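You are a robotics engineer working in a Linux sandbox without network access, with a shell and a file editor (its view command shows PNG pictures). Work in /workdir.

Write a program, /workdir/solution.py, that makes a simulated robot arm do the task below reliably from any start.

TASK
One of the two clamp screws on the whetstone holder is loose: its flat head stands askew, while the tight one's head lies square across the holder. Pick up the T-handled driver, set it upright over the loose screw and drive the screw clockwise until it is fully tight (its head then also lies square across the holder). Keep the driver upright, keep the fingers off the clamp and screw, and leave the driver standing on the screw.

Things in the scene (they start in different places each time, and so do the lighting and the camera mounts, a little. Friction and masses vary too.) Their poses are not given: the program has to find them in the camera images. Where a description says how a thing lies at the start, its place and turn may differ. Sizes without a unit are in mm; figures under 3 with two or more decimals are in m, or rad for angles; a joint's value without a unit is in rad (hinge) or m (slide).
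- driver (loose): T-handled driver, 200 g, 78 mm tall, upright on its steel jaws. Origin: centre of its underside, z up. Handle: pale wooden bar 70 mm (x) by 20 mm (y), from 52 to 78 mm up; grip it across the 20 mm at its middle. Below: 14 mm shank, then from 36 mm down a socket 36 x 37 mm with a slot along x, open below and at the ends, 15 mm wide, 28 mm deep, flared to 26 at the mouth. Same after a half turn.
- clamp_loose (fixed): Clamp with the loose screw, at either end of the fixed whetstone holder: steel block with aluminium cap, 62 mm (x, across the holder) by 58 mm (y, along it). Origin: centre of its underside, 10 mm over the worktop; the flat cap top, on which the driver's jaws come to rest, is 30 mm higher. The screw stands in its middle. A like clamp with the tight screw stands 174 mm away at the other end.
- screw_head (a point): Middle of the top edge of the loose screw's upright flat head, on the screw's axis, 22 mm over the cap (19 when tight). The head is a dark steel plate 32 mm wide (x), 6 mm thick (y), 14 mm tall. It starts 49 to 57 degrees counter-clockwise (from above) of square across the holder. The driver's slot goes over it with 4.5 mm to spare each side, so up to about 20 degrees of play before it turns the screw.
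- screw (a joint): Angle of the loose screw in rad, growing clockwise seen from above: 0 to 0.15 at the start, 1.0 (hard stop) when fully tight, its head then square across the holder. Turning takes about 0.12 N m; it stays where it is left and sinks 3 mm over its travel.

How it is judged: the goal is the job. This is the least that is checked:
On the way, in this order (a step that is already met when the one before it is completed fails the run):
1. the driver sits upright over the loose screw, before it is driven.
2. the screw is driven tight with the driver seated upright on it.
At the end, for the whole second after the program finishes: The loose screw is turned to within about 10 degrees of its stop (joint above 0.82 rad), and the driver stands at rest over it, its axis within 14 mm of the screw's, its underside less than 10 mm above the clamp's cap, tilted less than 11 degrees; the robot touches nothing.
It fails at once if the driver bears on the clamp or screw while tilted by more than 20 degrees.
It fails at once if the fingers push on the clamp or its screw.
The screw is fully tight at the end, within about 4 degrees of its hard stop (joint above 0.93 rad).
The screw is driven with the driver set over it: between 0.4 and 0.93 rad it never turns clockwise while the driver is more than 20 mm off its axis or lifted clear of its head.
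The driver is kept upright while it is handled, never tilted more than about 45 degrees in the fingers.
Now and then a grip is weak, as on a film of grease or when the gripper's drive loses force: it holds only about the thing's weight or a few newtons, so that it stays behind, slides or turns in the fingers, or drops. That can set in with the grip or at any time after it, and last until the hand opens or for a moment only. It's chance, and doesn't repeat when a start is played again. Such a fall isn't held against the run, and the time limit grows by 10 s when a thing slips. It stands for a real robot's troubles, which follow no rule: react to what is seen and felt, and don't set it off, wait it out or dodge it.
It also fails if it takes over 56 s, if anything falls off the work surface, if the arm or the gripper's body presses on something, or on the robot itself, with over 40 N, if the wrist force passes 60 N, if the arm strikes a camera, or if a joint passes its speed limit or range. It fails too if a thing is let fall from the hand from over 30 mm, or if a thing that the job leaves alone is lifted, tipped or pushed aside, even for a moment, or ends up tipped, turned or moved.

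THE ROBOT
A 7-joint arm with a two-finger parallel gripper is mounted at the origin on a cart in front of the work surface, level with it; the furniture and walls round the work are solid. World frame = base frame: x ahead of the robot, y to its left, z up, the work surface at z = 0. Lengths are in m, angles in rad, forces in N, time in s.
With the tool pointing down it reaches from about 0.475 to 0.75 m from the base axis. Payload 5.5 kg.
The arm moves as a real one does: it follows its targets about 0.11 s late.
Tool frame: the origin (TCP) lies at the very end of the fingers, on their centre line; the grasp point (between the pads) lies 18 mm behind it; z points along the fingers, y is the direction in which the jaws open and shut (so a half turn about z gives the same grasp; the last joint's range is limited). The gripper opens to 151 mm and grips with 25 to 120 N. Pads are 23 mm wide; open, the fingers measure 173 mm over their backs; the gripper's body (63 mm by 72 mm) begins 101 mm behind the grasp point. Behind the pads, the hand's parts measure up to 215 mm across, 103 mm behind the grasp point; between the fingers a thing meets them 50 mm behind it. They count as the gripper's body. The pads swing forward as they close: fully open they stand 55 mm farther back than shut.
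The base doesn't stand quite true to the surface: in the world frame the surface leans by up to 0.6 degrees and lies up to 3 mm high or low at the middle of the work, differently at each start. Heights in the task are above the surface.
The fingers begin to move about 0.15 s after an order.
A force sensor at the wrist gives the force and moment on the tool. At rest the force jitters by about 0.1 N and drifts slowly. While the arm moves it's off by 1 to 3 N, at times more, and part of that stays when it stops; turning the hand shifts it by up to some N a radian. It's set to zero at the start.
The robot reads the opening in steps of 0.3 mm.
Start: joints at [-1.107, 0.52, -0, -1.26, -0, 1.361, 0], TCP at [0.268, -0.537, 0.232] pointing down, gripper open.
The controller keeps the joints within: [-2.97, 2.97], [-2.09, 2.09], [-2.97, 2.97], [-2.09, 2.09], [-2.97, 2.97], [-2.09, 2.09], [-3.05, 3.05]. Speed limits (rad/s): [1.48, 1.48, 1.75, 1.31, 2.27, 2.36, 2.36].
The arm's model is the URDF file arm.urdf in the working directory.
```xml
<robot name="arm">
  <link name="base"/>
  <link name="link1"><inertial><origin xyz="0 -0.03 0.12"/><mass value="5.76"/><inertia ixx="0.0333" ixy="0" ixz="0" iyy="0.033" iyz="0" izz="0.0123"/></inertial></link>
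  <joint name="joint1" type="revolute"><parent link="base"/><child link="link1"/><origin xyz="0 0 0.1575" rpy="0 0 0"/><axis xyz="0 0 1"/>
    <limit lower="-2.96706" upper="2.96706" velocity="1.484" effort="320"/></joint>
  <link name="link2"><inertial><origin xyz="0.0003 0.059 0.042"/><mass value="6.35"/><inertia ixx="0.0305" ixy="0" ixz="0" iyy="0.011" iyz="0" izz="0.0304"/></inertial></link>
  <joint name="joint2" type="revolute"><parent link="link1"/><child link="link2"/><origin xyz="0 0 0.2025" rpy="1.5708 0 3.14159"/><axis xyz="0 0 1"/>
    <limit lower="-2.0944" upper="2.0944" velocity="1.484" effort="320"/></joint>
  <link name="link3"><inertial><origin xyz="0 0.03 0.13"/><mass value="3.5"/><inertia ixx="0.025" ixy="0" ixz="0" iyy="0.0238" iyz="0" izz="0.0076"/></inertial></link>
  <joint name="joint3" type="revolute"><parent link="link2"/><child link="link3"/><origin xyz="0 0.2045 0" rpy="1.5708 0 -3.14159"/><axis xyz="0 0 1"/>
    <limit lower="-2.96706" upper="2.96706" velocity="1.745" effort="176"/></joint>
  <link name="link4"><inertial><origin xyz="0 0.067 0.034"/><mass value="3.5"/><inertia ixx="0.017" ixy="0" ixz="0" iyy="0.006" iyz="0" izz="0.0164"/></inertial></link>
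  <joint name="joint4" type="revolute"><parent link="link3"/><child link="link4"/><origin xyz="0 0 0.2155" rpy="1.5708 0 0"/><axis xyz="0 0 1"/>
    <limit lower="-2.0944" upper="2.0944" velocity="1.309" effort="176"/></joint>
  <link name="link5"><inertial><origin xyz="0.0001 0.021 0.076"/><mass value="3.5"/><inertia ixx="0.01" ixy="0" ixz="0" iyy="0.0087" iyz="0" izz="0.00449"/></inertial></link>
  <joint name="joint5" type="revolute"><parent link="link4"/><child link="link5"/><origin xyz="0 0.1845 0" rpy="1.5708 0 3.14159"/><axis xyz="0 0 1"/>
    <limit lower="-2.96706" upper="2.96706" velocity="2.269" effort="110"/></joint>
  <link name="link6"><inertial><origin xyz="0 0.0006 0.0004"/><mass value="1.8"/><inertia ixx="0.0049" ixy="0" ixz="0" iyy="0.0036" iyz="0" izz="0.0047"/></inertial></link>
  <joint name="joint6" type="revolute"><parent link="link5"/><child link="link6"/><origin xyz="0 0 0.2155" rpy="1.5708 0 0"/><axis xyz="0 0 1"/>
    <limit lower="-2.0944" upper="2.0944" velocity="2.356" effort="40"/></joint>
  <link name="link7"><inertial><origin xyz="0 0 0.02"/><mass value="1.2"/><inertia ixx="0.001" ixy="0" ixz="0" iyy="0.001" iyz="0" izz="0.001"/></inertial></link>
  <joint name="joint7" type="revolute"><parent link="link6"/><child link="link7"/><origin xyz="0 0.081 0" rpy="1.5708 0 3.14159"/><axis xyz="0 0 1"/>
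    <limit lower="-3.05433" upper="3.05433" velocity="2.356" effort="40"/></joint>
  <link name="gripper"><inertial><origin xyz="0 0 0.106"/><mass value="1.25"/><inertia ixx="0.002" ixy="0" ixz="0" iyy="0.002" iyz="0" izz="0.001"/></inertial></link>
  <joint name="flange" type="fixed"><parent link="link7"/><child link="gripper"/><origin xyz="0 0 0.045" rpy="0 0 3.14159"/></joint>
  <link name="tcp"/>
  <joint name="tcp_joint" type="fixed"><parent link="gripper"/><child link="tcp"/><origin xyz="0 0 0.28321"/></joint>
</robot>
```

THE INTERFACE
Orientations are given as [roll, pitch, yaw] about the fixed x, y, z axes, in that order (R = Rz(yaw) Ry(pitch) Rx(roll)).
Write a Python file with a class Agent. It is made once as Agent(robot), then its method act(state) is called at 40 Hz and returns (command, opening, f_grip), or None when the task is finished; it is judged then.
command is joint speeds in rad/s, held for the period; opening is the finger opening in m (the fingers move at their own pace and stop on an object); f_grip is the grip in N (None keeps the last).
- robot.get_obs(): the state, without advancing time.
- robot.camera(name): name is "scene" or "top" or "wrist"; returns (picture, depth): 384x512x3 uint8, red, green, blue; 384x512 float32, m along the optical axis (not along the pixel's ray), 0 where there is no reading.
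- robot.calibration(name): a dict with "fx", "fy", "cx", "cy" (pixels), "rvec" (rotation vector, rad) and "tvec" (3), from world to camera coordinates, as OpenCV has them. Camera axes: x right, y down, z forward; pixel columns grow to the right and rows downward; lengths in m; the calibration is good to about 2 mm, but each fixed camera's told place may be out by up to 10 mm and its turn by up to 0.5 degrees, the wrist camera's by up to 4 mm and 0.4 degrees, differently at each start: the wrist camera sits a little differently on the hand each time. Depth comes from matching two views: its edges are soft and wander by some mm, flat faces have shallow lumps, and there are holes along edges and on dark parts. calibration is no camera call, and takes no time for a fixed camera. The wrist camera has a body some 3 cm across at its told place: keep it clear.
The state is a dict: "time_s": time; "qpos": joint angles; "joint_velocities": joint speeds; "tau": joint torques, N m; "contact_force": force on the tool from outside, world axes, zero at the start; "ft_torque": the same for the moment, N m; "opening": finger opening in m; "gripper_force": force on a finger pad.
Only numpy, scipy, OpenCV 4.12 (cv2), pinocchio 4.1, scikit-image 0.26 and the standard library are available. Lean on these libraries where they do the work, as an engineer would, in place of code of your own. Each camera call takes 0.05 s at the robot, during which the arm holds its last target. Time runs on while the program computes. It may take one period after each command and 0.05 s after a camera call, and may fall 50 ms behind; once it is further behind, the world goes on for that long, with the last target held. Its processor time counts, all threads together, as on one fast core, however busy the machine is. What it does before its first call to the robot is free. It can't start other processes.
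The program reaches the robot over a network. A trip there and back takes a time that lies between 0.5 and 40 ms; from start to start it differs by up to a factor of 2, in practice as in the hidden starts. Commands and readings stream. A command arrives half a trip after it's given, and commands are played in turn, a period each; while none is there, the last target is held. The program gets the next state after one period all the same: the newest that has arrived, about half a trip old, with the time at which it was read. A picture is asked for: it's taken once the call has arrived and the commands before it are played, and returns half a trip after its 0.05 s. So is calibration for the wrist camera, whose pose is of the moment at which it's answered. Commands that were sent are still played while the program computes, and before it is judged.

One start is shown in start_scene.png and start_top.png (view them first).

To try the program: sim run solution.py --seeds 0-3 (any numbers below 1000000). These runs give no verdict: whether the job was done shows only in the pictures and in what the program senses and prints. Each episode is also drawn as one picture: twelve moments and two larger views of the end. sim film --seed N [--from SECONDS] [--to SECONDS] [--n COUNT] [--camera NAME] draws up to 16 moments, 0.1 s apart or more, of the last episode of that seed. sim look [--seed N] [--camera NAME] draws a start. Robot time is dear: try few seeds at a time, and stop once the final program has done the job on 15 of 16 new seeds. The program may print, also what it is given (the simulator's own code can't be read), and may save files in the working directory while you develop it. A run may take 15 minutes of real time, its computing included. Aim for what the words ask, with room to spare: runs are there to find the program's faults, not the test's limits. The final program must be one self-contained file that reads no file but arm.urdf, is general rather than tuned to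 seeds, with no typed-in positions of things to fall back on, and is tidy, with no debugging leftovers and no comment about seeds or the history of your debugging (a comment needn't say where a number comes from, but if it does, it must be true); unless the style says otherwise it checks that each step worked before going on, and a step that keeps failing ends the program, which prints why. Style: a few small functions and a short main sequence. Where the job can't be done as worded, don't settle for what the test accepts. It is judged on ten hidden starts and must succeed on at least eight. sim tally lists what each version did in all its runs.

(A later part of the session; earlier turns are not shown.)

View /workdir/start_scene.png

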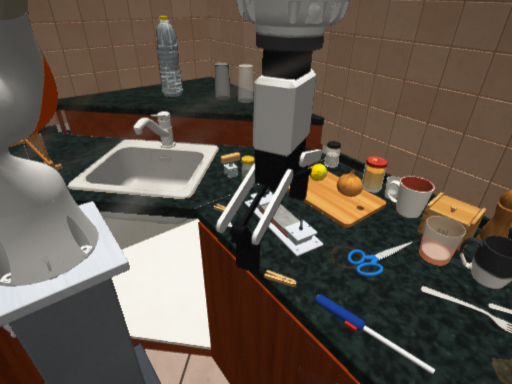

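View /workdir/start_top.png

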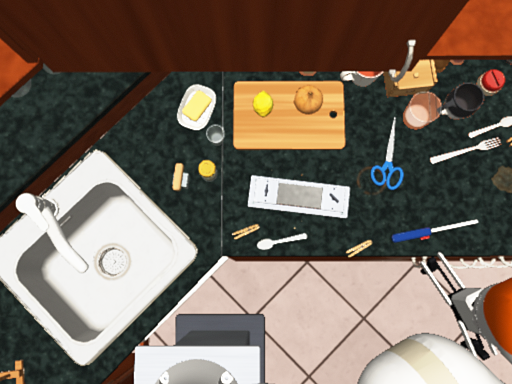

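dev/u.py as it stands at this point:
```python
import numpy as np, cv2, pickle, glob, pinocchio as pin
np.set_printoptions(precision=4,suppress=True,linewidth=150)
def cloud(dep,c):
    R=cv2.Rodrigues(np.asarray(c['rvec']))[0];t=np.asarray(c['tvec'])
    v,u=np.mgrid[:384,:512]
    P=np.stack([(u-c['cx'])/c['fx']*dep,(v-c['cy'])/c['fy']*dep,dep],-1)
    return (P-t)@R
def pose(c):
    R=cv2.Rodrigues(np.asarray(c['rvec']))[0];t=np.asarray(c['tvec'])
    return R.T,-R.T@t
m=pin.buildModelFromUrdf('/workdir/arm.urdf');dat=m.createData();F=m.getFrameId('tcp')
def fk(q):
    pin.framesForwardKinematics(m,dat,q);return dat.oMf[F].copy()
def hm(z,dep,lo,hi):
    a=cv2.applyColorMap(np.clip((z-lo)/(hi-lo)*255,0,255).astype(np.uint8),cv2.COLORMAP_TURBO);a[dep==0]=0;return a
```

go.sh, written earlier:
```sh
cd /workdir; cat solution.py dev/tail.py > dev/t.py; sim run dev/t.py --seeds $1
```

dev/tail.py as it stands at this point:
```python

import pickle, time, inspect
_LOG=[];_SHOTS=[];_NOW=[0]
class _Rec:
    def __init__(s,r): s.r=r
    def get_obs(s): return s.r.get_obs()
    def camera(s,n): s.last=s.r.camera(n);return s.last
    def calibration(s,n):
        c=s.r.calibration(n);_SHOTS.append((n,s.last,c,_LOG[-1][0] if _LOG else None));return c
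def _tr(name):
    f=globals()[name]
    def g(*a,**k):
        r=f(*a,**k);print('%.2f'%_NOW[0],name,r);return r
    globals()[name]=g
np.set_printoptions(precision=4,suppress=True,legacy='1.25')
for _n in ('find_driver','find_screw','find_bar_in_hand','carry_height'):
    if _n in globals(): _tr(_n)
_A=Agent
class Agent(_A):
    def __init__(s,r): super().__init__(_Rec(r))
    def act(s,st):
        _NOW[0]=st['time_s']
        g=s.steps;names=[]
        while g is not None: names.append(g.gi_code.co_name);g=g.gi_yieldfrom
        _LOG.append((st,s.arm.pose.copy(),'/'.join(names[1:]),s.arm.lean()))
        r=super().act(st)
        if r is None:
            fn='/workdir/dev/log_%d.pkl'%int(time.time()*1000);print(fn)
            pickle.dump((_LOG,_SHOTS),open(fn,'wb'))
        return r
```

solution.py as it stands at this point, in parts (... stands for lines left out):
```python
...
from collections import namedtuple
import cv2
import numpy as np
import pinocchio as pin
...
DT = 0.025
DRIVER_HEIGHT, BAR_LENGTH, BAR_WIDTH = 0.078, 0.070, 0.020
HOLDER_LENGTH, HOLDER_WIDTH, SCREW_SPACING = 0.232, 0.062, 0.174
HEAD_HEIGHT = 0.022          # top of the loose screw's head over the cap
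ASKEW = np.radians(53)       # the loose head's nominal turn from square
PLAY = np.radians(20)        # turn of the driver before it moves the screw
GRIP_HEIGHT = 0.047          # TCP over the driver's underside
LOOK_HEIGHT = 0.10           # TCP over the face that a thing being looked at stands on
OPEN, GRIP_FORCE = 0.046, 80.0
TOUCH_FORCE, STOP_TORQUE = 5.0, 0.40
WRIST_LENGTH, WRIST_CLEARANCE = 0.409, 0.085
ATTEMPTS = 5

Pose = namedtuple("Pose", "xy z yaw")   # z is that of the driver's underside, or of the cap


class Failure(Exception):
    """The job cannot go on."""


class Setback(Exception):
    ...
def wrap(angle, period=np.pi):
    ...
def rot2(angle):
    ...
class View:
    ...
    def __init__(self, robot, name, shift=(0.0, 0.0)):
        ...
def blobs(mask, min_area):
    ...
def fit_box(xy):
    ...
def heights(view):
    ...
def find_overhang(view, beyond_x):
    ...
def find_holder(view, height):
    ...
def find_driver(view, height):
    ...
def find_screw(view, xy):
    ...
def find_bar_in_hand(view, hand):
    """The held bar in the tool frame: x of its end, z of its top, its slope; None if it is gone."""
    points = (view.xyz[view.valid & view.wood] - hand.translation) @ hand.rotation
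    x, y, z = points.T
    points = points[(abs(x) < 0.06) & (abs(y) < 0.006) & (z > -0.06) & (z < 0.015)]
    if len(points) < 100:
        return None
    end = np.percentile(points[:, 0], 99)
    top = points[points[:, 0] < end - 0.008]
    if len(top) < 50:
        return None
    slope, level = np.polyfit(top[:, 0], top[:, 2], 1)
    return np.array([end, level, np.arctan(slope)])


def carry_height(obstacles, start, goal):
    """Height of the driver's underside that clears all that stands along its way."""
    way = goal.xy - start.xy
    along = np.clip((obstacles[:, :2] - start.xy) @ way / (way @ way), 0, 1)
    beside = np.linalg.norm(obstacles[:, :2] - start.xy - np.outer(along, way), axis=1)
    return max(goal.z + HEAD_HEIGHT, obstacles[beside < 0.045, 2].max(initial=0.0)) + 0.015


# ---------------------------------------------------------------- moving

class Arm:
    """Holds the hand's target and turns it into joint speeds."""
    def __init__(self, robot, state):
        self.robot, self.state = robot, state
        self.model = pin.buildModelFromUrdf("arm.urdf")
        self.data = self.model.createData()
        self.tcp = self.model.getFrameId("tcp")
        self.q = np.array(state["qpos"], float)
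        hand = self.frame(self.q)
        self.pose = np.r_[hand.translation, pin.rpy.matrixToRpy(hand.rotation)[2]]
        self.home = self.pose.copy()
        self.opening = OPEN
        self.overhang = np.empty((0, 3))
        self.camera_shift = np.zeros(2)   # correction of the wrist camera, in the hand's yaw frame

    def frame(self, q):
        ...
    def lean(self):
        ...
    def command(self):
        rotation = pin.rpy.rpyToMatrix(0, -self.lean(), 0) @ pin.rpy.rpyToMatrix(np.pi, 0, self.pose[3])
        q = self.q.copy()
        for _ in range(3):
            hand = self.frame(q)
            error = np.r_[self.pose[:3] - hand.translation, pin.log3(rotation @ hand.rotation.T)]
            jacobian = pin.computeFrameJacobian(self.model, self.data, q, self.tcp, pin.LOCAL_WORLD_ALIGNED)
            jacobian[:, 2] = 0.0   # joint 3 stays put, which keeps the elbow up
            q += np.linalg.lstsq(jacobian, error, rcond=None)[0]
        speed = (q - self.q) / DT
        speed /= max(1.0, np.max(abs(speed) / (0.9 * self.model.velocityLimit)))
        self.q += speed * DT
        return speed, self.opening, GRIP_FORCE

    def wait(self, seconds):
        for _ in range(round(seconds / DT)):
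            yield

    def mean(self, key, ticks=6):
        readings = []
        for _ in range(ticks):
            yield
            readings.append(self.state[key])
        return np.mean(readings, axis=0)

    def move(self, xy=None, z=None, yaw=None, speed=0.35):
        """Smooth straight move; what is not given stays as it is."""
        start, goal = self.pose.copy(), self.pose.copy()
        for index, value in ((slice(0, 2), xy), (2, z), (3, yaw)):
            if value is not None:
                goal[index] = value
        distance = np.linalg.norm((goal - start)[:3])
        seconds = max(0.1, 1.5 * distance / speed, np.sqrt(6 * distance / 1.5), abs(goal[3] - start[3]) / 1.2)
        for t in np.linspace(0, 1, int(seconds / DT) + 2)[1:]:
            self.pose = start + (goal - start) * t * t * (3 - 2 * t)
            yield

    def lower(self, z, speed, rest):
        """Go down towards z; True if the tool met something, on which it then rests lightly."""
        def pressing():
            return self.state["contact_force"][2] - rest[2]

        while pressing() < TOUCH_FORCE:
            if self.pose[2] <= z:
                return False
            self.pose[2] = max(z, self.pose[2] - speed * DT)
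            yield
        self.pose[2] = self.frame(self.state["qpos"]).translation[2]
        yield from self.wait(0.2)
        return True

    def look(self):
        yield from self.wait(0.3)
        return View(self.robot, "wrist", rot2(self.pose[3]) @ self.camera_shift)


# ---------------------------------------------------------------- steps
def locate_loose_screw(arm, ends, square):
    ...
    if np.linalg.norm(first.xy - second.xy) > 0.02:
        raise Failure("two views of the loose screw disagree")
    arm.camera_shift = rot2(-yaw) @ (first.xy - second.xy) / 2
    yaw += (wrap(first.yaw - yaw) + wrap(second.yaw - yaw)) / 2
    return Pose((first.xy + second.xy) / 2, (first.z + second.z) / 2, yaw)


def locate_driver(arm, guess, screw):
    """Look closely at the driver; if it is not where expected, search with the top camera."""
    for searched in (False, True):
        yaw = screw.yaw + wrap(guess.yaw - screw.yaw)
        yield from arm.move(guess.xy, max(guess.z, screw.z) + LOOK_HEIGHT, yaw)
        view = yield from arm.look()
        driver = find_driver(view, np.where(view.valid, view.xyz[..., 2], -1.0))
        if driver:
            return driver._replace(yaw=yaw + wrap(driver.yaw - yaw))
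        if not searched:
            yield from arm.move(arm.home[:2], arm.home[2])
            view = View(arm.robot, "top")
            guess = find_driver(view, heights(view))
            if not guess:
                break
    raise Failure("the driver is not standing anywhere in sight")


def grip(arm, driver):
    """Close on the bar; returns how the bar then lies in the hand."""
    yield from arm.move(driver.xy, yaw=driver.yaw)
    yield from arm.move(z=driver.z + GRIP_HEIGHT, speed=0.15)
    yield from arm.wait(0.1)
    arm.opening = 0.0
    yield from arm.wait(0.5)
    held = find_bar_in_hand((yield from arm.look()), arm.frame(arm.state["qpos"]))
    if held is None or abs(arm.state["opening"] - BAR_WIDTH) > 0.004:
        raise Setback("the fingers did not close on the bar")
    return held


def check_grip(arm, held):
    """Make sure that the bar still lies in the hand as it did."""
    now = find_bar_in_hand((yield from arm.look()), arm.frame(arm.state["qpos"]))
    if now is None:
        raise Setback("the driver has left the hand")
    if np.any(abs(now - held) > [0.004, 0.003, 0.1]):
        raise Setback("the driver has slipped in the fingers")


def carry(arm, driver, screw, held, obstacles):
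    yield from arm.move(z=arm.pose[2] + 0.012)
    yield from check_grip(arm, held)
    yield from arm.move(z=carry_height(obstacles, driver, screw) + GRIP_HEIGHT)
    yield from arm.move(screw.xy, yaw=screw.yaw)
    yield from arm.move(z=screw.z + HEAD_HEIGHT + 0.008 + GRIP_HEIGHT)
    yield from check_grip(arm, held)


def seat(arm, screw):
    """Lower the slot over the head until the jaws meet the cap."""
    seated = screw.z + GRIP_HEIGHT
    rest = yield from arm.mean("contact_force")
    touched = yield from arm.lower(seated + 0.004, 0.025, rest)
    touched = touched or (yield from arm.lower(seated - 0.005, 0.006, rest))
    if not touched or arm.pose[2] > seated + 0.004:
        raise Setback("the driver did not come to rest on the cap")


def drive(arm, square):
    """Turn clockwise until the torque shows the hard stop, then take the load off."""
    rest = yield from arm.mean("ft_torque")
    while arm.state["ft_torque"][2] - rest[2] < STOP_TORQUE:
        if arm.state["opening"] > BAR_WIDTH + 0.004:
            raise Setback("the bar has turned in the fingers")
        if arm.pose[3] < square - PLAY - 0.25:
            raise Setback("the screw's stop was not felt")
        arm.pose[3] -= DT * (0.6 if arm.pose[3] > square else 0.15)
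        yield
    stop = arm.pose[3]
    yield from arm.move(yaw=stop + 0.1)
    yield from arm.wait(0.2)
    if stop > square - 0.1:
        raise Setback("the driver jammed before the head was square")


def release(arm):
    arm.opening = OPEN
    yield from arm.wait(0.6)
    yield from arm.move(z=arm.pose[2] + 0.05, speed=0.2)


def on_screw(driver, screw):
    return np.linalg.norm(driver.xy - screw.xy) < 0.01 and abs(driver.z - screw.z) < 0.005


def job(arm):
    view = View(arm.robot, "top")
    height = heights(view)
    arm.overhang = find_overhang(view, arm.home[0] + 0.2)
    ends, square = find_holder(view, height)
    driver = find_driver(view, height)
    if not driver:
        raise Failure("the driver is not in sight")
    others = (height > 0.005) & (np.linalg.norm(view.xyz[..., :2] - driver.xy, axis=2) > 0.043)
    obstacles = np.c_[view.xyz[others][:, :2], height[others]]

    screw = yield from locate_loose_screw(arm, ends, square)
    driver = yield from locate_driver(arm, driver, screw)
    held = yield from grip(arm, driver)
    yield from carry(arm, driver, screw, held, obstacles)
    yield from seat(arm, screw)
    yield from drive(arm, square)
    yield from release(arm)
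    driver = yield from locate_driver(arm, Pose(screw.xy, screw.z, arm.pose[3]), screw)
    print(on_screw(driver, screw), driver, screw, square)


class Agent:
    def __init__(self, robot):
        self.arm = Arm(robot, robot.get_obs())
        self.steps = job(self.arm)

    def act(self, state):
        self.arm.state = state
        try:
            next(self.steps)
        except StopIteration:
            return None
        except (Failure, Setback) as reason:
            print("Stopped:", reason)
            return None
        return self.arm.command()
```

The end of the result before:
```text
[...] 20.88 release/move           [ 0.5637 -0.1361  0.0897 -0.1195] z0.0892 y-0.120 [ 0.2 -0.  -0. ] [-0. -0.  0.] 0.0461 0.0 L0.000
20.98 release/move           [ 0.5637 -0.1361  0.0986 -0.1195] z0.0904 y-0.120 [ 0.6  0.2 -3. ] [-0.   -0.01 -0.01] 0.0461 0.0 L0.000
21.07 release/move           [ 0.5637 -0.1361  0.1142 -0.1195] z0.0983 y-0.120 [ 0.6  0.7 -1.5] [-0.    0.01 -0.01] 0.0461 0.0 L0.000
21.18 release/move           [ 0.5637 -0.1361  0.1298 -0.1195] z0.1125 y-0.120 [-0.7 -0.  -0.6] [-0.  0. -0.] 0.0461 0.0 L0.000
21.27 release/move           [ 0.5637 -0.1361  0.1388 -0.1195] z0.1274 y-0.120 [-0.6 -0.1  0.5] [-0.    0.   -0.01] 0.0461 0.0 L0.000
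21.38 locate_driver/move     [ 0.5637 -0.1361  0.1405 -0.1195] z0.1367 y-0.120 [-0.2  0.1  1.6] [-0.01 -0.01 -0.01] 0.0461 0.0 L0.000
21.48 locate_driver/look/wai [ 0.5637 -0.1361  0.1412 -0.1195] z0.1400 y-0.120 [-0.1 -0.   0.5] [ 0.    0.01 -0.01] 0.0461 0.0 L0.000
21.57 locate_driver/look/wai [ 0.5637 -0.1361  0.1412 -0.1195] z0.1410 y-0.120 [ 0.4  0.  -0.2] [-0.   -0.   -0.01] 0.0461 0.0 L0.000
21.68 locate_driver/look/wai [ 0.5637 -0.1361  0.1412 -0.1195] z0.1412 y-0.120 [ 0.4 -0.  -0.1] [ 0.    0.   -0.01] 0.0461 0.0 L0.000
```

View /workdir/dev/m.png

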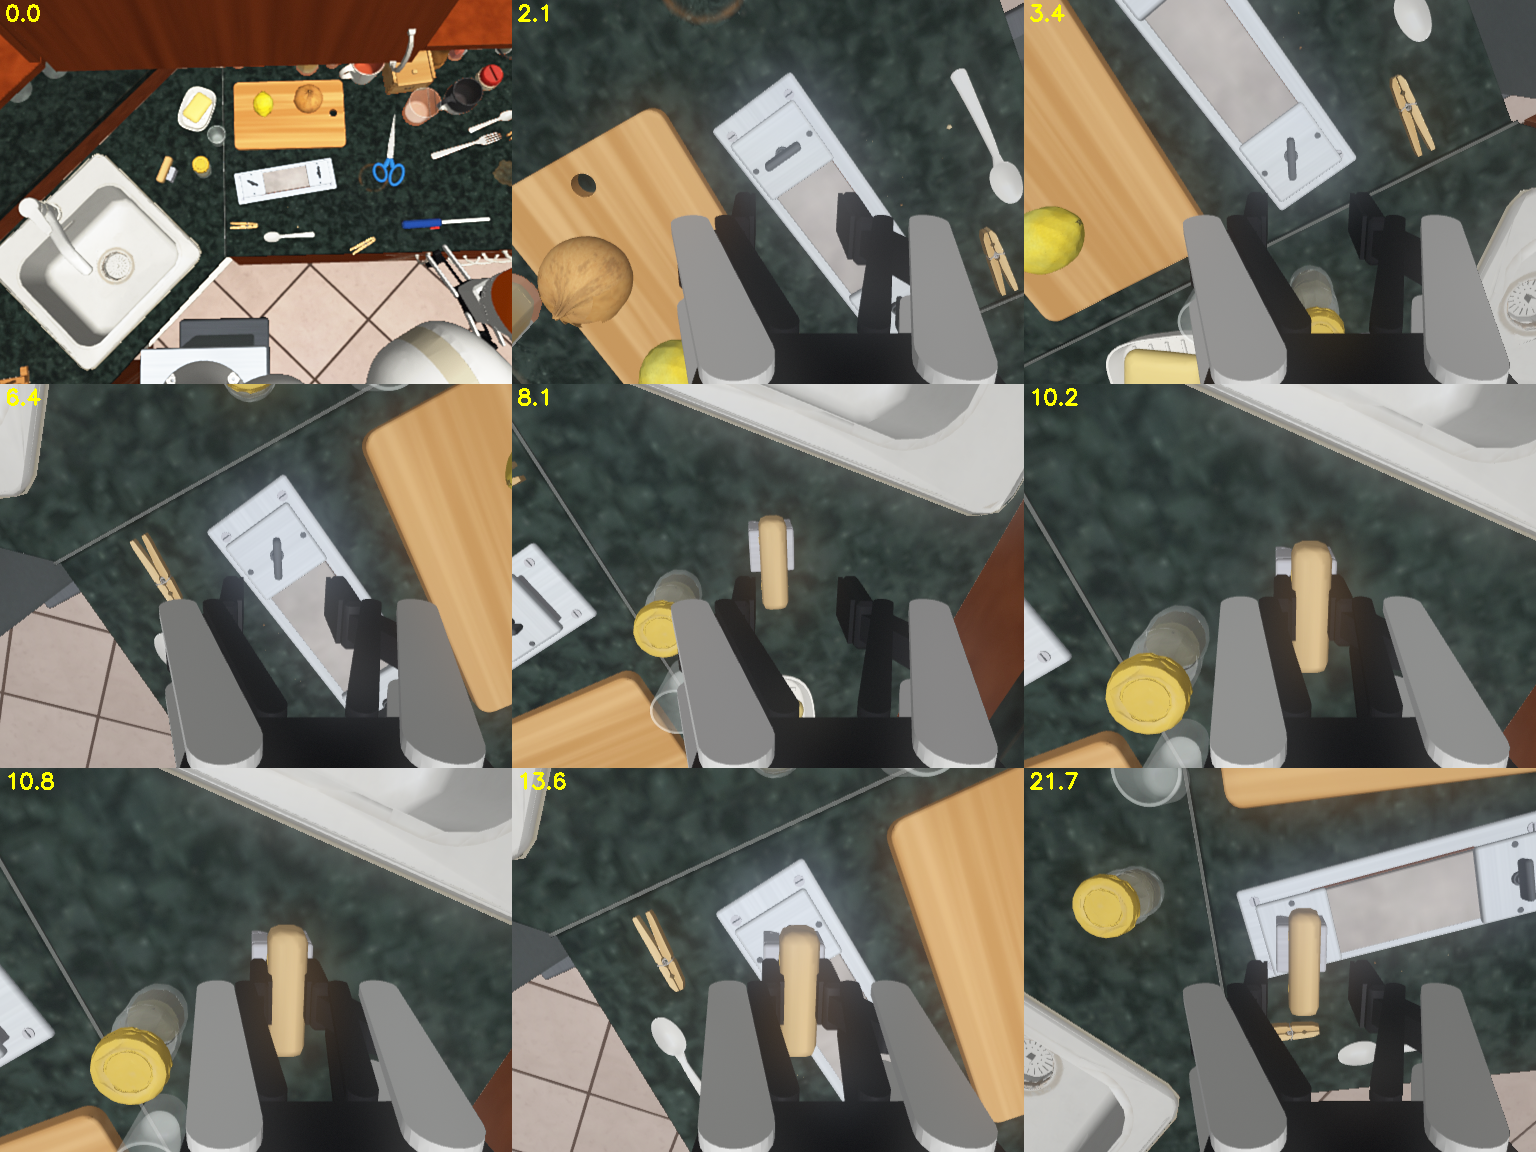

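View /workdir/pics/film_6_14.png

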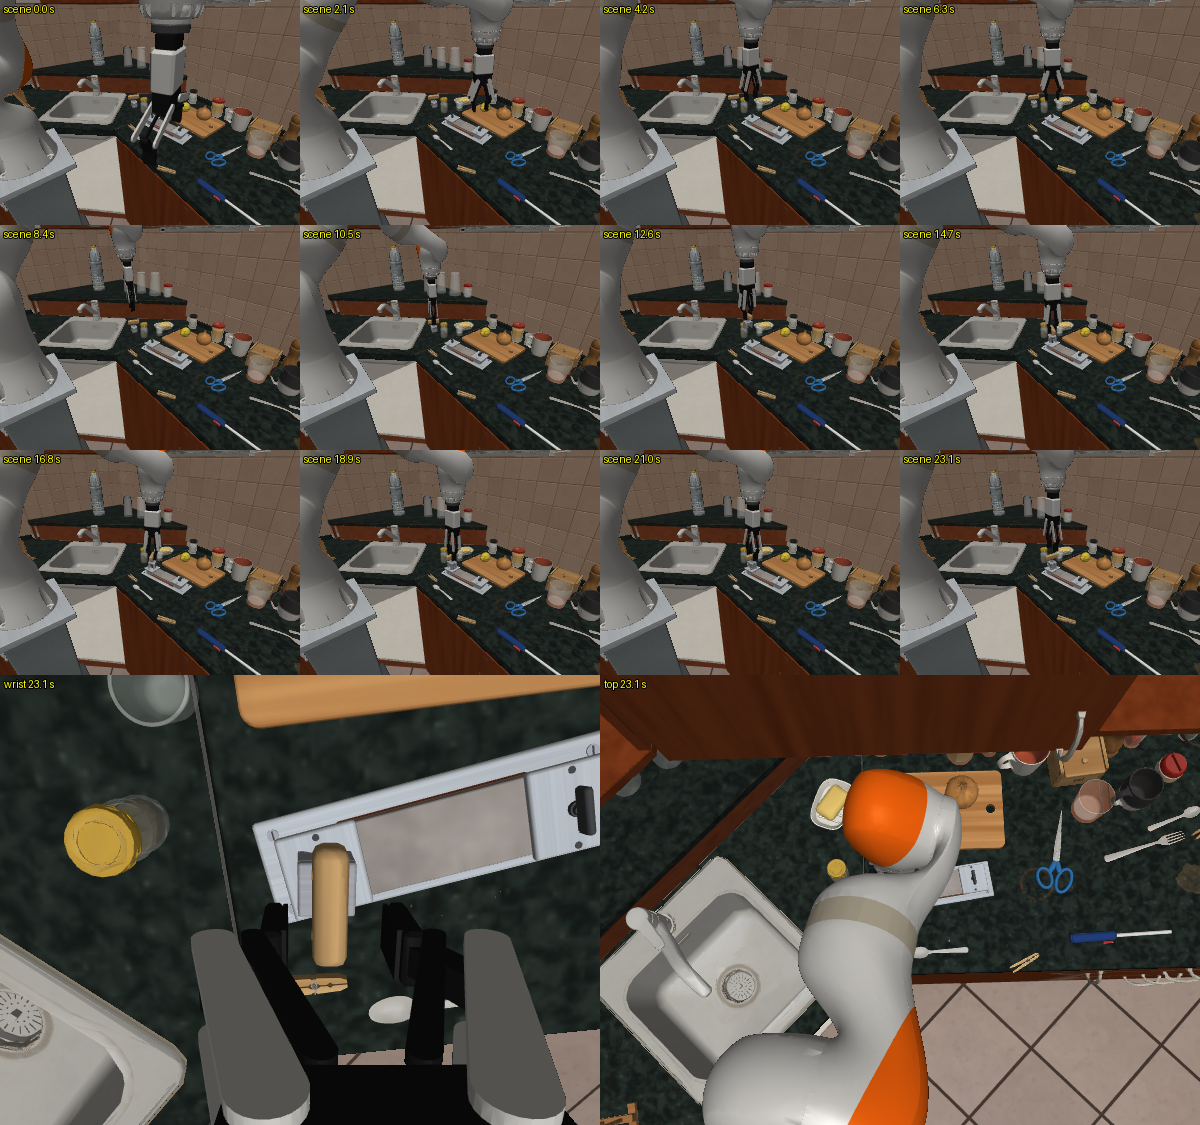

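```bash
cd /workdir; python - <<'E'
s=open('solution.py').read()
def rep(a,b):
    global s
    assert s.count(a)==1,a
    s=s.replace(a,b)
rep('''OPEN, GRIP_FORCE = 0.046, 80.0
TOUCH_FORCE, STOP_TORQUE = 5.0, 0.40
WRIST_LENGTH, WRIST_CLEARANCE = 0.409, 0.085
ATTEMPTS = 5
''','''OPEN, GRIP_FORCE = 0.046, 80.0
HOLDING = (0.012, 0.023)     # openings at which the pads lie flat on the bar
TOUCH_FORCE, JAM_FORCE, STOP_TORQUE = 5.0, 35.0, 0.40
WRIST_LENGTH = 0.409         # from the TCP to the centre of the arm's wrist
WRIST_CLEARANCE = 0.085      # from that centre to furniture
ATTEMPTS = 4
''')
rep('''    """The held bar in the tool frame: x of its end, z of its top, its slope; None if it is gone."""''',
'''    """The held bar in the tool frame: x of its end, z of its top, and its slope."""''')
rep('''(z > -0.06) & (z < 0.015)]
    if len(points) < 100:
        return None
    end = np.percentile(points[:, 0], 99)
    top = points[points[:, 0] < end - 0.008]
    if len(top) < 50:
        return None
''','''(z > -0.07) & (z < 0.015)]
    if len(points) < 300:
        raise Setback("the bar is not seen between the fingers")
    end = np.percentile(points[:, 0], 99)
    top = points[points[:, 0] <= max(end - 0.008, np.median(points[:, 0]))]
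''')
rep('''def carry_height(obstacles, start, goal):
    """Height of the driver's underside that clears all that stands along its way."""
    way = goal.xy - start.xy
    along = np.clip((obstacles[:, :2] - start.xy) @ way / (way @ way), 0, 1)
    beside = np.linalg.norm(obstacles[:, :2] - start.xy - np.outer(along, way), axis=1)
    return max(goal.z + HEAD_HEIGHT, obstacles[beside < 0.045, 2].max(initial=0.0)) + 0.015
''','''def find_obstacles(view, height, driver):
    """Points (x, y, height) of what stands on the worktop, but for the driver."""
    standing = (height > 0.005) & (height < 0.15)
    standing &= np.linalg.norm(view.xyz[..., :2] - driver.xy, axis=2) > 0.043
    return np.c_[view.xyz[standing][:, :2], height[standing]]


def carry_height(obstacles, driver, screw):
    """Height of the TCP at which the driver clears all that stands on its way to the screw."""
    way = screw.xy - driver.xy
    along = np.clip((obstacles[:, :2] - driver.xy) @ way / (way @ way + 1e-9), 0, 1)
    beside = np.linalg.norm(obstacles[:, :2] - driver.xy - np.outer(along, way), axis=1)
    tallest = obstacles[beside < 0.045, 2].max(initial=max(driver.z, screw.z + HEAD_HEIGHT))
    return tallest + 0.022 + GRIP_HEIGHT
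''')
a=s.index('    def mean(self');b=s.index('    def move(self')
s=s[:a]+s[b:]
a=s.index('    def lower(self');b=s.index('    def look(self')
s=s[:a]+'''    def lower(self, z):
        """Go down until the tool meets what is expected at z, or anything sooner, and rest on it."""
        readings = []
        for _ in self.wait(0.1):
            yield
            readings.append(self.state["contact_force"][2])
        limit = np.mean(readings) + TOUCH_FORCE
        while self.pose[2] > z - 0.004 and self.state["contact_force"][2] < limit and self.holding():
            self.pose[2] -= DT * (0.03 if self.pose[2] > z + 0.004 else 0.006)
            yield
        self.pose[2] = self.frame(self.state["qpos"]).translation[2]

    def holding(self):
        return HOLDING[0] < self.state["opening"] < HOLDING[1]

'''+s[b:]
a=s.index('def locate_driver');b=s.index('class Agent')
s=s[:a]+'''def locate_driver(arm, guess, screw):
    """Look closely at the driver; if it is not near the guess, search with the top camera."""
    middle = screw.yaw - (ASKEW + PLAY) / 2   # of the bar's two directions, use the one nearer this
    for _ in range(4):
        yaw = middle + wrap(guess.yaw - middle)
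        stand_back = rot2(yaw) @ [0.025, 0.0]   # so that the fingers do not hide the bar
        yield from arm.move(guess.xy - stand_back, max(guess.z, screw.z) + LOOK_HEIGHT, yaw)
        view = yield from arm.look()
        driver = find_driver(view, np.where(view.valid, view.xyz[..., 2], -1.0))
        if driver and np.linalg.norm(driver.xy - guess.xy) < 0.03:
            return driver._replace(yaw=yaw + wrap(driver.yaw - yaw))
        if not driver:
            yield from arm.move(arm.home[:2], arm.home[2])
            view = View(arm.robot, "top")
            driver = find_driver(view, heights(view))
        if not driver:
            break
        guess = driver
    raise Failure("the driver is not standing upright anywhere in sight")


def on_screw(driver, screw):
    return np.linalg.norm(driver.xy - screw.xy) < 0.01 and abs(driver.z - screw.z) < 0.005


def look_at_grip(arm):
    view = yield from arm.look()
    if not arm.holding():
        raise Setback("the fingers do not hold the bar")
    return find_bar_in_hand(view, arm.frame(arm.state["qpos"]))


def slipped(slip):
    return np.any(abs(slip) > [0.004, 0.004, 0.07])


def grip(arm, driver):
    """Close on the middle of the bar; returns how the bar then lies in the hand."""
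    yield from arm.move(driver.xy, yaw=driver.yaw)
    yield from arm.move(z=driver.z + GRIP_HEIGHT, speed=0.15)
    yield from arm.wait(0.1)
    arm.opening = 0.0
    yield from arm.wait(0.3)
    return (yield from look_at_grip(arm))


def carry(arm, driver, screw, held, height):
    """Bring the driver over the screw; returns its slip in the fingers."""
    if on_screw(driver, screw):
        yield from arm.move(z=arm.pose[2] + 0.003)
        yield from arm.move(screw.xy, speed=0.02)
    else:
        yield from arm.move(z=arm.pose[2] + 0.012)
        if slipped((yield from look_at_grip(arm)) - held):
            raise Setback("the driver did not come up with the hand")
        yield from arm.move(z=height)
        yield from arm.move(screw.xy, yaw=screw.yaw)
    return (yield from look_at_grip(arm)) - held


def seat(arm, screw, held, slip):
    """Lower the slot over the head until the jaws rest on the cap; returns the slip by then."""
    shift, sag, tilt = slip
    if abs(tilt) > 0.15:
        raise Setback("the driver has tilted in the fingers")
    if slipped(slip):
        yield from arm.move(screw.xy - rot2(arm.pose[3]) @ [shift - DRIVER_HEIGHT * tilt, 0.0])
    seated = screw.z + GRIP_HEIGHT + sag
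    yield from arm.move(z=min(arm.pose[2], seated + HEAD_HEIGHT + 0.008))
    yield from arm.wait(0.1)
    yield from arm.lower(seated)
    slip = (yield from look_at_grip(arm)) - held
    if arm.pose[2] - GRIP_HEIGHT - slip[1] > screw.z + 0.005:
        raise Setback("the driver did not go down over the head")
    return slip


def put_back(arm, driver, height):
    """Stand the driver, if it is still held, where it was picked up."""
    if not arm.holding():
        return
    if np.linalg.norm(arm.pose[:2] - driver.xy) > 0.01:
        yield from arm.move(z=height)
        yield from arm.move(driver.xy, yaw=driver.yaw)
        yield from arm.move(z=driver.z + GRIP_HEIGHT + 0.035)
        yield from arm.wait(0.2)
    yield from arm.lower(driver.z + GRIP_HEIGHT)


def drive(arm, square):
    """Turn clockwise until the hard stop is felt, and take the load off; True if it is tight."""
    trouble = None
    while arm.state["ft_torque"][2] < STOP_TORQUE and not trouble:
        if not arm.holding():
            trouble = "the bar has turned in the fingers"
        elif np.linalg.norm(arm.state["contact_force"]) > JAM_FORCE:
            trouble = "the driver binds on the screw"
        elif arm.pose[3] < square - PLAY - 0.25:
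            trouble = "the screw's stop was not felt"
        arm.pose[3] -= DT * (0.6 if arm.pose[3] > square - 0.05 else 0.15)
        yield
    if not trouble and arm.pose[3] > square - PLAY / 2:
        trouble = "the driver jammed before the head was square"
    yield from arm.move(yaw=arm.pose[3] + 0.1)
    yield from arm.wait(0.2)
    if trouble:
        print("Setback:", trouble)
    return not trouble


def attempt(arm, driver, screw, square, height):
    """One go with one grip, which ends with the driver set down; True if the screw is tight."""
    try:
        held = yield from grip(arm, driver)
        slip = yield from carry(arm, driver, screw, held, height)
        slip = yield from seat(arm, screw, held, slip)
    except Setback as reason:
        print("Setback:", reason)
        yield from put_back(arm, driver, height)
        return False
    if slipped(slip):
        print("Setback: the driver is seated, but has slipped in the fingers")
        return False
    return (yield from drive(arm, square))


def release(arm):
    """Open, and draw the fingers up off the bar."""
    arm.opening = OPEN
    yield from arm.wait(0.5)
    if arm.state["opening"] < OPEN - 0.005:
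        yield from arm.wait(1.0)
    if arm.state["opening"] < OPEN - 0.005:
        raise Failure("the fingers do not open")
    yield from arm.move(z=min(arm.pose[2] + 0.05, 0.17), speed=0.2)


def job(arm):
    view = View(arm.robot, "top")
    height = heights(view)
    ends, square = find_holder(view, height)
    driver = find_driver(view, height)
    if not driver:
        raise Failure("the driver is not in sight")
    obstacles = find_obstacles(view, height, driver)
    arm.overhang = find_overhang(view, arm.home[0] + 0.2)

    screw = yield from locate_loose_screw(arm, ends, square)
    driver = yield from locate_driver(arm, driver, screw)
    for _ in range(ATTEMPTS):
        tight = yield from attempt(arm, driver, screw, square, carry_height(obstacles, driver, screw))
        yield from release(arm)
        driver = yield from locate_driver(arm, Pose(arm.pose[:2], screw.z, arm.pose[3]), screw)
        if tight and on_screw(driver, screw):
            print("Done: the screw is tight and the driver stands on it.")
            return
    raise Failure(f"the job is not done after {ATTEMPTS} attempts")


'''+s[b:]
rep("except (Failure, Setback) as reason:","except Failure as reason:")
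rep("Pose(arm.pose[:2], screw.z","Pose(arm.pose[:2].copy(), screw.z")
open('solution.py','w').write(s)
t=open('dev/tail.py').read()
t=t.replace("        r=super().act(st)\n","""        r=super().act(st)
        if len(_LOG)>2 and _LOG[-2][2]=='attempt/drive' and _LOG[-1][2]!='attempt/drive': print('%.2f'%_NOW[0],'stop yaw-square %.3f'%(_LOG[-2][1][3]-s.steps.gi_frame.f_locals['square']),st['ft_torque'],st['contact_force'])
        if 'attempt' in _LOG[-1][2] and 'grip/move' not in _LOG[-1][2] and 'grip/wait' not in _LOG[-1][2] and 'attempt/grip' not in _LOG[-1][2] and st['gripper_force']<60 and _LOG[-2][0]['gripper_force']>=60: print('%.2f WEAK'%_NOW[0],_LOG[-1][2])
""")
open('dev/tail.py','w').write(t)
E
bash dev/go.sh 11,15,26,34
```

```text
seed 11: ran (21.18 s)
  peaks (forces smoothed over 0.04 s; joint_speed as a share of its limit): {'wrist_N': 16.22, 'joint_speed': 0.88}
  printed:
    0.00 find_driver Pose(xy=array([ 0.5976, -0.0217]), z=-0.005084347983668691, yaw=1.4699544234351691)
    1.58 find_screw Pose(xy=array([ 0.5022, -0.3867]), z=0.03845498801746616, yaw=0.7429581050268359)
    4.59 find_screw Pose(xy=array([ 0.5005, -0.3952]), z=0.03850396585581359, yaw=0.7547021907633762)
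    6.50 find_driver Pose(xy=array([ 0.6093, -0.0244]), z=-0.002395994213162292, yaw=1.490550147106772)
    6.50 carry_height 0.12947947693663986
    8.56 find_bar_in_hand [ 0.0348 -0.0299 -0.0108]
    9.17 find_bar_in_hand [ 0.0348 -0.0299 -0.0059]
    11.75 find_bar_in_hand [ 0.035  -0.0298 -0.0258]
    14.11 find_bar_in_hand [ 0.0348 -0.0298 -0.024 ]
    17.92 stop yaw-square -0.370 [-0.3937  0.0643  0.4509] [-0.2044 -1.0617  1.1581]
    19.79 find_driver Pose(xy=array([ 0.5015, -0.3912]), z=0.038292796708958646, yaw=-0.45477573288220263)
    Done: the screw is tight and the driver stands on it.
    /workdir/dev/log_1799221813216.pkl
seed 15: ran (21.56 s, 0.05 s of it while the program computed)
  peaks (forces smoothed over 0.04 s; joint_speed as a share of its limit): {'wrist_N': 27.75, 'joint_speed': 0.82}
  printed:
    0.00 find_driver Pose(xy=array([0.4717, 0.0272]), z=0.0028500208881774153, yaw=-0.3554670608715158)
    1.81 find_screw Pose(xy=array([ 0.5271, -0.3682]), z=0.04187986896310819, yaw=0.7259450533166589)
    4.80 find_screw Pose(xy=array([ 0.5223, -0.3627]), z=0.04190873258742428, yaw=0.7371738931695129)
    6.94 find_driver Pose(xy=array([0.4723, 0.0241]), z=0.004152766462632518, yaw=-0.29646967830590043)
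    6.94 carry_height 0.1328943007752662
    8.98 find_bar_in_hand [ 0.0347 -0.0294 -0.0119]
    9.57 find_bar_in_hand [ 0.0347 -0.0292 -0.024 ]
    12.19 find_bar_in_hand [ 0.0346 -0.0292 -0.0167]
    14.56 find_bar_in_hand [ 0.0347 -0.0292 -0.0212]
    18.31 stop yaw-square -0.355 [-0.5361  0.455   0.4465] [-1.9848 -1.6193  0.357 ]
    20.18 find_driver Pose(xy=array([ 0.5248, -0.3661]), z=0.04114637024900131, yaw=-0.4416842542680861)
    Done: the screw is tight and the driver stands on it.
    /workdir/dev/log_1799221816868.pkl
seed 26: ran (21.93 s, 0.05 s of it while the program computed)
  peaks (forces smoothed over 0.04 s; joint_speed as a share of its limit): {'wrist_N': 17.58, 'joint_speed': 0.76}
  printed:
    0.00 find_driver Pose(xy=array([0.5977, 0.0682]), z=-0.013110905419267085, yaw=1.0213663591463957)
    1.86 find_screw Pose(xy=array([ 0.5531, -0.367 ]), z=0.041349714746079846, yaw=1.0215133898108975)
    4.87 find_screw Pose(xy=array([ 0.5487, -0.3722]), z=0.04134983402689968, yaw=0.9893875124309082)
    7.04 find_driver Pose(xy=array([0.6081, 0.0586]), z=-0.0006756796519537672, yaw=1.0446443234123182)
    7.04 carry_height 0.13234977438648976
    9.12 find_bar_in_hand [ 0.0346 -0.0301 -0.0219]
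    9.72 find_bar_in_hand [ 0.0345 -0.0301 -0.0231]
    12.53 find_bar_in_hand [ 0.0345 -0.0301 -0.0126]
    14.90 find_bar_in_hand [ 0.0347 -0.0301 -0.0141]
    18.68 stop yaw-square -0.363 [ 0.1296 -0.3176  0.4708] [0.7867 0.9558 0.6267]
    20.55 find_driver Pose(xy=array([ 0.551 , -0.3697]), z=0.04114233094861826, yaw=-0.19618565546950606)
    Done: the screw is tight and the driver stands on it.
    /workdir/dev/log_1799221816211.pkl
seed 34: ran (21.21 s, 0.05 s of it while the program computed)
  peaks (forces smoothed over 0.04 s; joint_speed as a share of its limit): {'wrist_N': 24.67, 'joint_speed': 0.75}
  printed:
    0.00 find_driver Pose(xy=array([ 0.479 , -0.0178]), z=-0.010913907591208957, yaw=0.6414155169011688)
    1.98 find_screw Pose(xy=array([ 0.5731, -0.3399]), z=0.03885811477034756, yaw=0.03802696208133627)
    3.22 find_screw Pose(xy=array([ 0.5625, -0.1662]), z=0.03912368104760017, yaw=0.968946687000547)
    6.22 find_screw Pose(xy=array([ 0.56  , -0.1694]), z=0.039187205990039775, yaw=0.9762802048130172)
    7.43 find_driver Pose(xy=array([ 0.4819, -0.0105]), z=-0.0005251584251795421, yaw=0.6635131868783928)
    7.43 carry_height 0.13122106332476774
    9.53 find_bar_in_hand [ 0.0345 -0.03   -0.0195]
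    10.14 find_bar_in_hand [ 0.0343 -0.0298 -0.0462]
    11.93 find_bar_in_hand [ 0.0343 -0.0298 -0.0426]
    14.28 find_bar_in_hand [ 0.0341 -0.03   -0.0083]
    17.94 stop yaw-square -0.348 [-0.5786  0.1064  0.4673] [ 0.0873 -1.8573  1.0886]
    19.82 find_driver Pose(xy=array([ 0.5618, -0.1675]), z=0.03909431713557908, yaw=-0.20330391388531055)
    Done: the screw is tight and the driver stands on it.
    /workdir/dev/log_1799221815530.pkl
seed 11 drawn, picture: /workdir/pics/film_10_11.png
seed 15 drawn, picture: /workdir/pics/film_10_15.png
seed 26 drawn, picture: /workdir/pics/film_10_26.png
seed 34 drawn, picture: /workdir/pics/film_10_34.png
4 run
```

```bash
cd /workdir; cat > dev/v.py <<'E'
from u import *
import sys
for f in sys.argv[1:]:
  log,shots=pickle.load(open(f,'rb'))
  V=np.array([abs(l[0]['joint_velocities'])/m.velocityLimit for l in log]);Q=np.array([l[0]['qpos'] for l in log])
  i,j=np.unravel_index(V.argmax(),V.shape);print(f,V.max(0).round(2),log[i][0]['time_s'],log[i][2],'lean',max(l[3] for l in log),'q',abs(Q).max(0).round(2))
  i=np.argmax([np.linalg.norm(l[0]['contact_force']) for l in log]);print('  F',log[i][2],log[i][0]['contact_force'])
E
python dev/v.py dev/log_17992218*
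```

View /workdir/pics/film_10_11.png

```text
dev/log_1799221813216.pkl [0.39 0.4  0.   0.39 0.02 0.17 0.88] 0.7833 locate_loose_screw/move lean 0.10338672926373821 q [1.11 0.72 0.   1.51 0.01 1.36 1.72]
  F attempt/grip/look_at_grip/look/wait [-2.766   0.4209 27.1338]
dev/log_1799221815530.pkl [0.37 0.32 0.   0.55 0.   0.19 0.75] 4.725 locate_loose_screw/move lean 0.0 q [1.11 0.75 0.   1.86 0.   1.36 1.87]
  F attempt/grip/look_at_grip/look/wait [-3.6209  0.0473 35.074 ]
dev/log_1799221816211.pkl [0.39 0.36 0.   0.32 0.02 0.13 0.76] 3.3917 locate_loose_screw/move lean 0.08509089278207112 q [1.11 0.78 0.   1.5  0.01 1.36 1.6 ]
  F attempt/grip/look_at_grip/look/wait [-3.7335  0.2447 29.5397]
dev/log_1799221816868.pkl [0.42 0.28 0.   0.5  0.   0.18 0.82] 0.9083 locate_loose_screw/move lean 0.0 q [1.11 0.73 0.   1.88 0.   1.36 1.81]
  F attempt/grip/look_at_grip/look/wait [-5.3955 -3.7845 41.7195]
```

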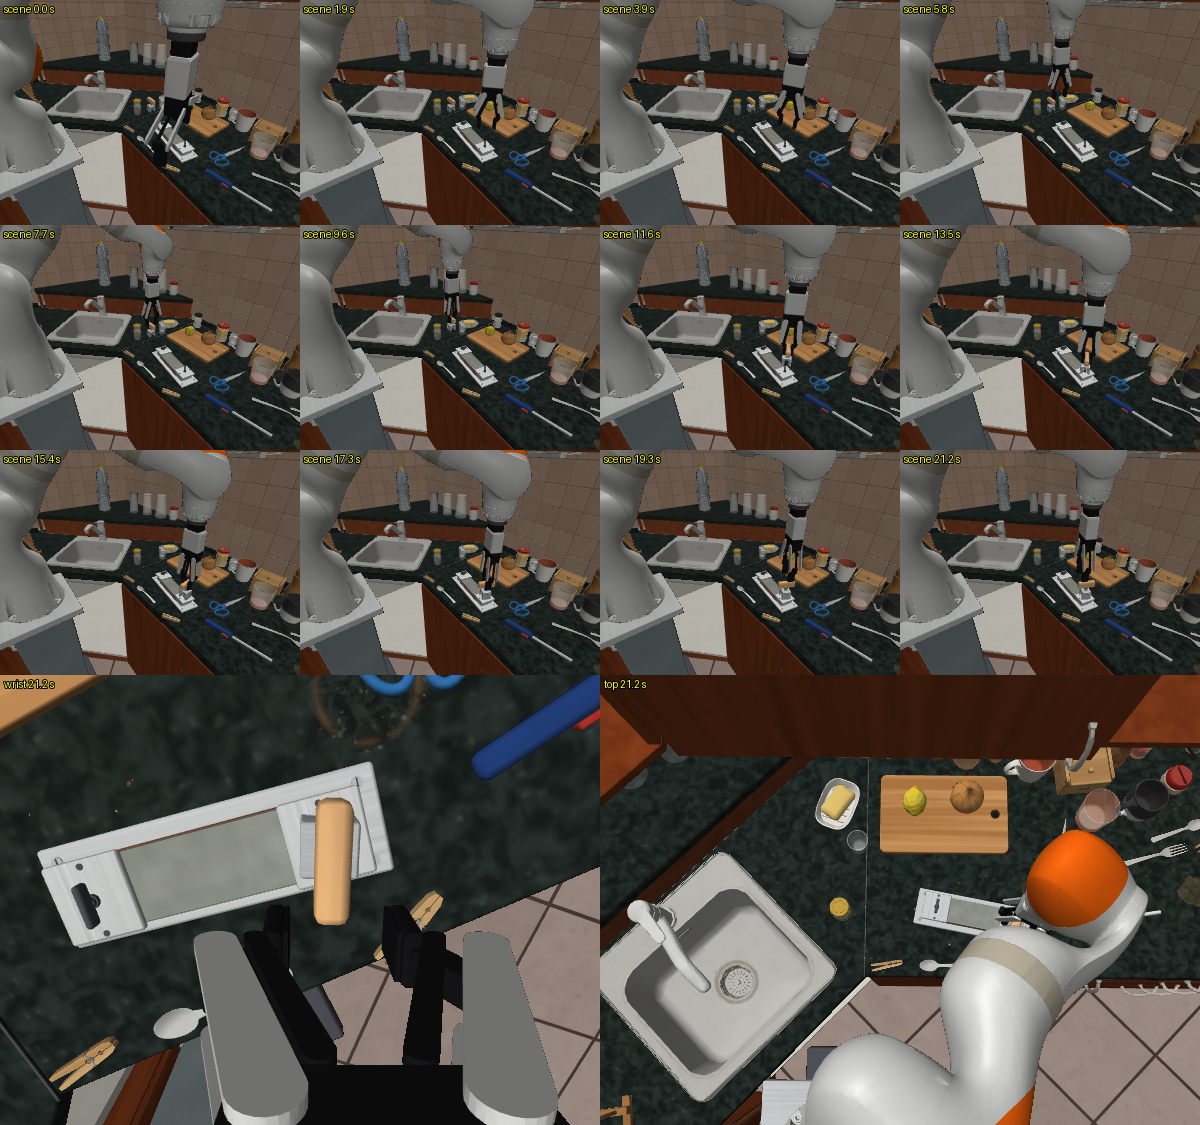

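```bash
cd /workdir; python - <<'E'
s=open('solution.py').read()
def rep(a,b):
    global s
    assert s.count(a)==1,a
    s=s.replace(a,b)
rep("OPEN, GRIP_FORCE = 0.046, 80.0\n","OPEN = 0.046\nCLOSING_FORCE, GRIP_FORCE = 30.0, 70.0\n")
rep("        self.opening = OPEN\n        self.overhang","        self.opening, self.force = OPEN, CLOSING_FORCE\n        self.overhang")
rep("self.opening, GRIP_FORCE","self.opening, self.force")
rep("(0.9 * self.model","(0.8 * self.model")
rep("abs(goal[3] - start[3]) / 1.2)","abs(goal[3] - start[3]) / 1.0)")
rep("""    arm.opening = 0.0
    yield from arm.wait(0.3)
""","""    arm.opening, arm.force = 0.0, CLOSING_FORCE   # gently, as the closing pads push the bar down
    yield from arm.wait(0.45)
    arm.force = GRIP_FORCE
""")
open('solution.py','w').write(s)
E
cat > dev/fault.py <<'E'

_B=Agent
class Agent(_B):
    t0=None;done=False
    def act(s,st):
        r=super().act(st)
        if r is None or s.done: return r
        ph=_LOG[-1][2];p=s.arm.pose;t=st['time_s']
        trig={'lift':ph=='attempt/carry/move','slide':ph=='attempt/carry/move' and p[1]<-.05,'drop':ph=='attempt/carry/move' and p[2]>.12,'drive':ph=='attempt/drive' and p[3]<.3,'seat':'seat/lower' in ph and p[2]<.105}[FAULT]
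        if trig and s.t0 is None: s.t0=t;print('%.2f inject'%t)
        if s.t0 is None: return r
        if s.arm.opening>.03 or t-s.t0>DUR: s.done=True;return r
        return r[0],GAP,r[2]
E
mk(){ cat solution.py dev/tail.py dev/fault.py > dev/f_$1.py; echo "FAULT='$1';DUR=$2;GAP=$3" >> dev/f_$1.py; }
mk lift 9 .022; mk drive 9 .027; mk seat .3 .022; mk slide .07 .0205
sim run dev/f_lift.py --seeds 28; sim run dev/f_drive.py --seeds 23;sim run dev/f_seat.py --seeds 38; sim run dev/f_slide.py --seeds 36
```

```text
seed 28: stopped at 9.60 s: the arm or the gripper's body pressed on something with over 40 N (arm wrist2 on wall_door_a_c0) (9.6 s)
  peaks (forces smoothed over 0.04 s; joint_speed as a share of its limit): {'wrist_N': 4.12, 'joint_speed': 0.8}
  printed:
    0.00 find_driver Pose(xy=array([0.6137, 0.0954]), z=-0.0012582502032768977, yaw=-0.7309837097395815)
    1.96 find_screw Pose(xy=array([ 0.5384, -0.3221]), z=0.04274906147212759, yaw=-0.19821680411209908)
    3.18 find_screw Pose(xy=array([ 0.5712, -0.1508]), z=0.04301232051838094, yaw=0.6741155215847221)
    6.71 find_screw Pose(xy=array([ 0.5739, -0.1458]), z=0.04306312128826628, yaw=0.6903922429004989)
    8.58 find_driver Pose(xy=array([0.6159, 0.0829]), z=0.0037859744072924056, yaw=-0.5959561374231335)
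    8.58 carry_height 0.1610787852059159
seed 28 drawn, picture: /workdir/pics/film_11_28.png
1 run
seed 23: ran (28.22 s)
  peaks (forces smoothed over 0.04 s; joint_speed as a share of its limit): {'wrist_N': 21.56, 'joint_speed': 0.8}
  printed:
    0.00 find_driver Pose(xy=array([ 0.4363, -0.0033]), z=-0.003431166817374473, yaw=-0.057278015290767925)
    1.63 find_screw Pose(xy=array([ 0.5107, -0.3997]), z=0.04955369432728052, yaw=-0.13639542737053567)
    2.86 find_screw Pose(xy=array([ 0.5377, -0.2273]), z=0.04871644127527097, yaw=0.8034752214501513)
    6.38 find_screw Pose(xy=array([ 0.5376, -0.2305]), z=0.048646627239851276, yaw=0.7906716445564266)
    7.88 find_driver Pose(xy=array([0.436, 0.001]), z=0.0068562545212403625, yaw=-0.11041104965504722)
    7.88 carry_height 0.13968153425756114
    10.08 find_bar_in_hand [ 0.0346 -0.03   -0.02  ]
    10.68 find_bar_in_hand [ 0.0344 -0.0298 -0.0369]
    12.72 find_bar_in_hand [ 0.0343 -0.0298 -0.0427]
    15.12 find_bar_in_hand [ 0.0341 -0.0299 -0.0294]
    16.02 inject
    16.20 WEAK attempt/drive
    16.30 stop yaw-square 0.314 [-0.006  -0.0146  0.0737] [-2.3728  2.1156 -0.6129]
    Setback: the bar has turned in the fingers
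    18.18 find_driver Pose(xy=array([ 0.5384, -0.2291]), z=0.048318319034468746, yaw=0.28877358136299147)
    18.18 carry_height 0.13968153425756114
    19.98 find_bar_in_hand [ 0.0343 -0.0301 -0.0153]
    20.43 WEAK attempt/carry/look_at_grip/look/wait
    20.60 find_bar_in_hand [ 0.0342 -0.0277 -0.0259]
    22.02 find_bar_in_hand [ 0.034  -0.0313 -0.0331]
    24.98 stop yaw-square -0.359 [-0.1992  0.0826  0.4328] [-0.8561  0.5699  0.5467]
    26.85 find_driver Pose(xy=array([ 0.5373, -0.229 ]), z=0.04824842683071855, yaw=-0.42675633178748384)
    Done: the screw is tight and the driver stands on it.
    /workdir/dev/log_1799221918293.pkl
seed 23 drawn, picture: /workdir/pics/film_12_23.png
1 run
seed 38: ran (26.77 s, 0.05 s of it while the program computed)
  peaks (forces smoothed over 0.04 s; joint_speed as a share of its limit): {'wrist_N': 39.51, 'joint_speed': 0.8}
  printed:
    0.00 find_driver Pose(xy=array([0.5768, 0.0229]), z=-0.00249111895124543, yaw=-0.1658778058722934)
    1.73 find_screw Pose(xy=array([ 0.4476, -0.3044]), z=0.04357559742019207, yaw=1.0306147122733496)
    5.25 find_screw Pose(xy=array([ 0.4481, -0.308 ]), z=0.043543468102770044, yaw=1.0751506405990434)
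    7.12 find_driver Pose(xy=array([0.5712, 0.012 ]), z=0.0018816760231262775, yaw=-0.1998151933448611)
    7.12 carry_height 0.13455953276148103
    9.32 find_bar_in_hand [ 0.0346 -0.0302 -0.0185]
    9.92 find_bar_in_hand [ 0.0346 -0.0301 -0.0279]
    12.32 find_bar_in_hand [ 0.035  -0.0301 -0.0218]
    13.34 inject
    13.52 WEAK attempt/seat/lower
    14.14 find_bar_in_hand [ 0.0349 -0.0255 -0.0148]
    Setback: the driver is seated, but has slipped in the fingers
    15.78 find_driver Pose(xy=array([ 0.4488, -0.3053]), z=0.043407443023498235, yaw=1.0487521477891333)
    15.78 carry_height 0.13455953276148103
    17.57 find_bar_in_hand [ 0.0342 -0.0302 -0.0232]
    18.20 find_bar_in_hand [ 0.034  -0.0301 -0.0153]
    19.40 find_bar_in_hand [ 0.0338 -0.0302 -0.016 ]
    23.48 stop yaw-square -0.401 [ 0.1475 -0.2606  0.4504] [0.7163 0.7495 1.2958]
    25.35 find_driver Pose(xy=array([ 0.4473, -0.3066]), z=0.04344771454828231, yaw=-0.2196193173215093)
    Done: the screw is tight and the driver stands on it.
    /workdir/dev/log_1799221964198.pkl
seed 38 drawn, picture: /workdir/pics/film_13_38.png
1 run
seed 36: ran (27.16 s)
  peaks (forces smoothed over 0.04 s; joint_speed as a share of its limit): {'wrist_N': 14.39, 'joint_speed': 0.8}
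  printed:
    0.00 find_driver Pose(xy=array([ 0.5596, -0.0116]), z=-0.007634605197100852, yaw=0.46616434363774717)
    1.56 find_screw Pose(xy=array([ 0.4934, -0.394 ]), z=0.042391624946233, yaw=0.9051896327642859)
    5.08 find_screw Pose(xy=array([ 0.4982, -0.3934]), z=0.04237212884677641, yaw=0.8508575466956909)
    7.09 find_driver Pose(xy=array([ 0.5599, -0.0084]), z=0.001287920298578507, yaw=0.39869505225340873)
    7.09 carry_height 0.13338187689650471
    9.32 find_bar_in_hand [ 0.0345 -0.0298 -0.0184]
    9.93 find_bar_in_hand [ 0.0343 -0.0297 -0.0103]
    10.89 inject
    11.07 WEAK attempt/carry/move
    12.54 find_bar_in_hand [ 0.0349 -0.0155 -0.02  ]
    14.82 find_bar_in_hand [ 0.0351 -0.0155 -0.0212]
    Setback: the driver is seated, but has slipped in the fingers
    16.50 find_driver Pose(xy=array([ 0.4964, -0.3935]), z=0.0423615088330208, yaw=0.8847838498151566)
    16.50 carry_height 0.13338187689650471
    18.30 find_bar_in_hand [ 0.034  -0.0298 -0.0209]
    18.93 find_bar_in_hand [ 0.034  -0.0298 -0.0068]
    20.16 find_bar_in_hand [ 0.0341 -0.0298 -0.0186]
    23.89 stop yaw-square -0.361 [-0.9651  0.044   0.4595] [ 0.5939 -2.1616  0.8038]
    25.77 find_driver Pose(xy=array([ 0.4963, -0.3939]), z=0.04226807683565195, yaw=-0.2991098145547788)
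    Done: the screw is tight and the driver stands on it.
    /workdir/dev/log_1799222010398.pkl
seed 36 drawn, picture: /workdir/pics/film_14_36.png
1 run
```

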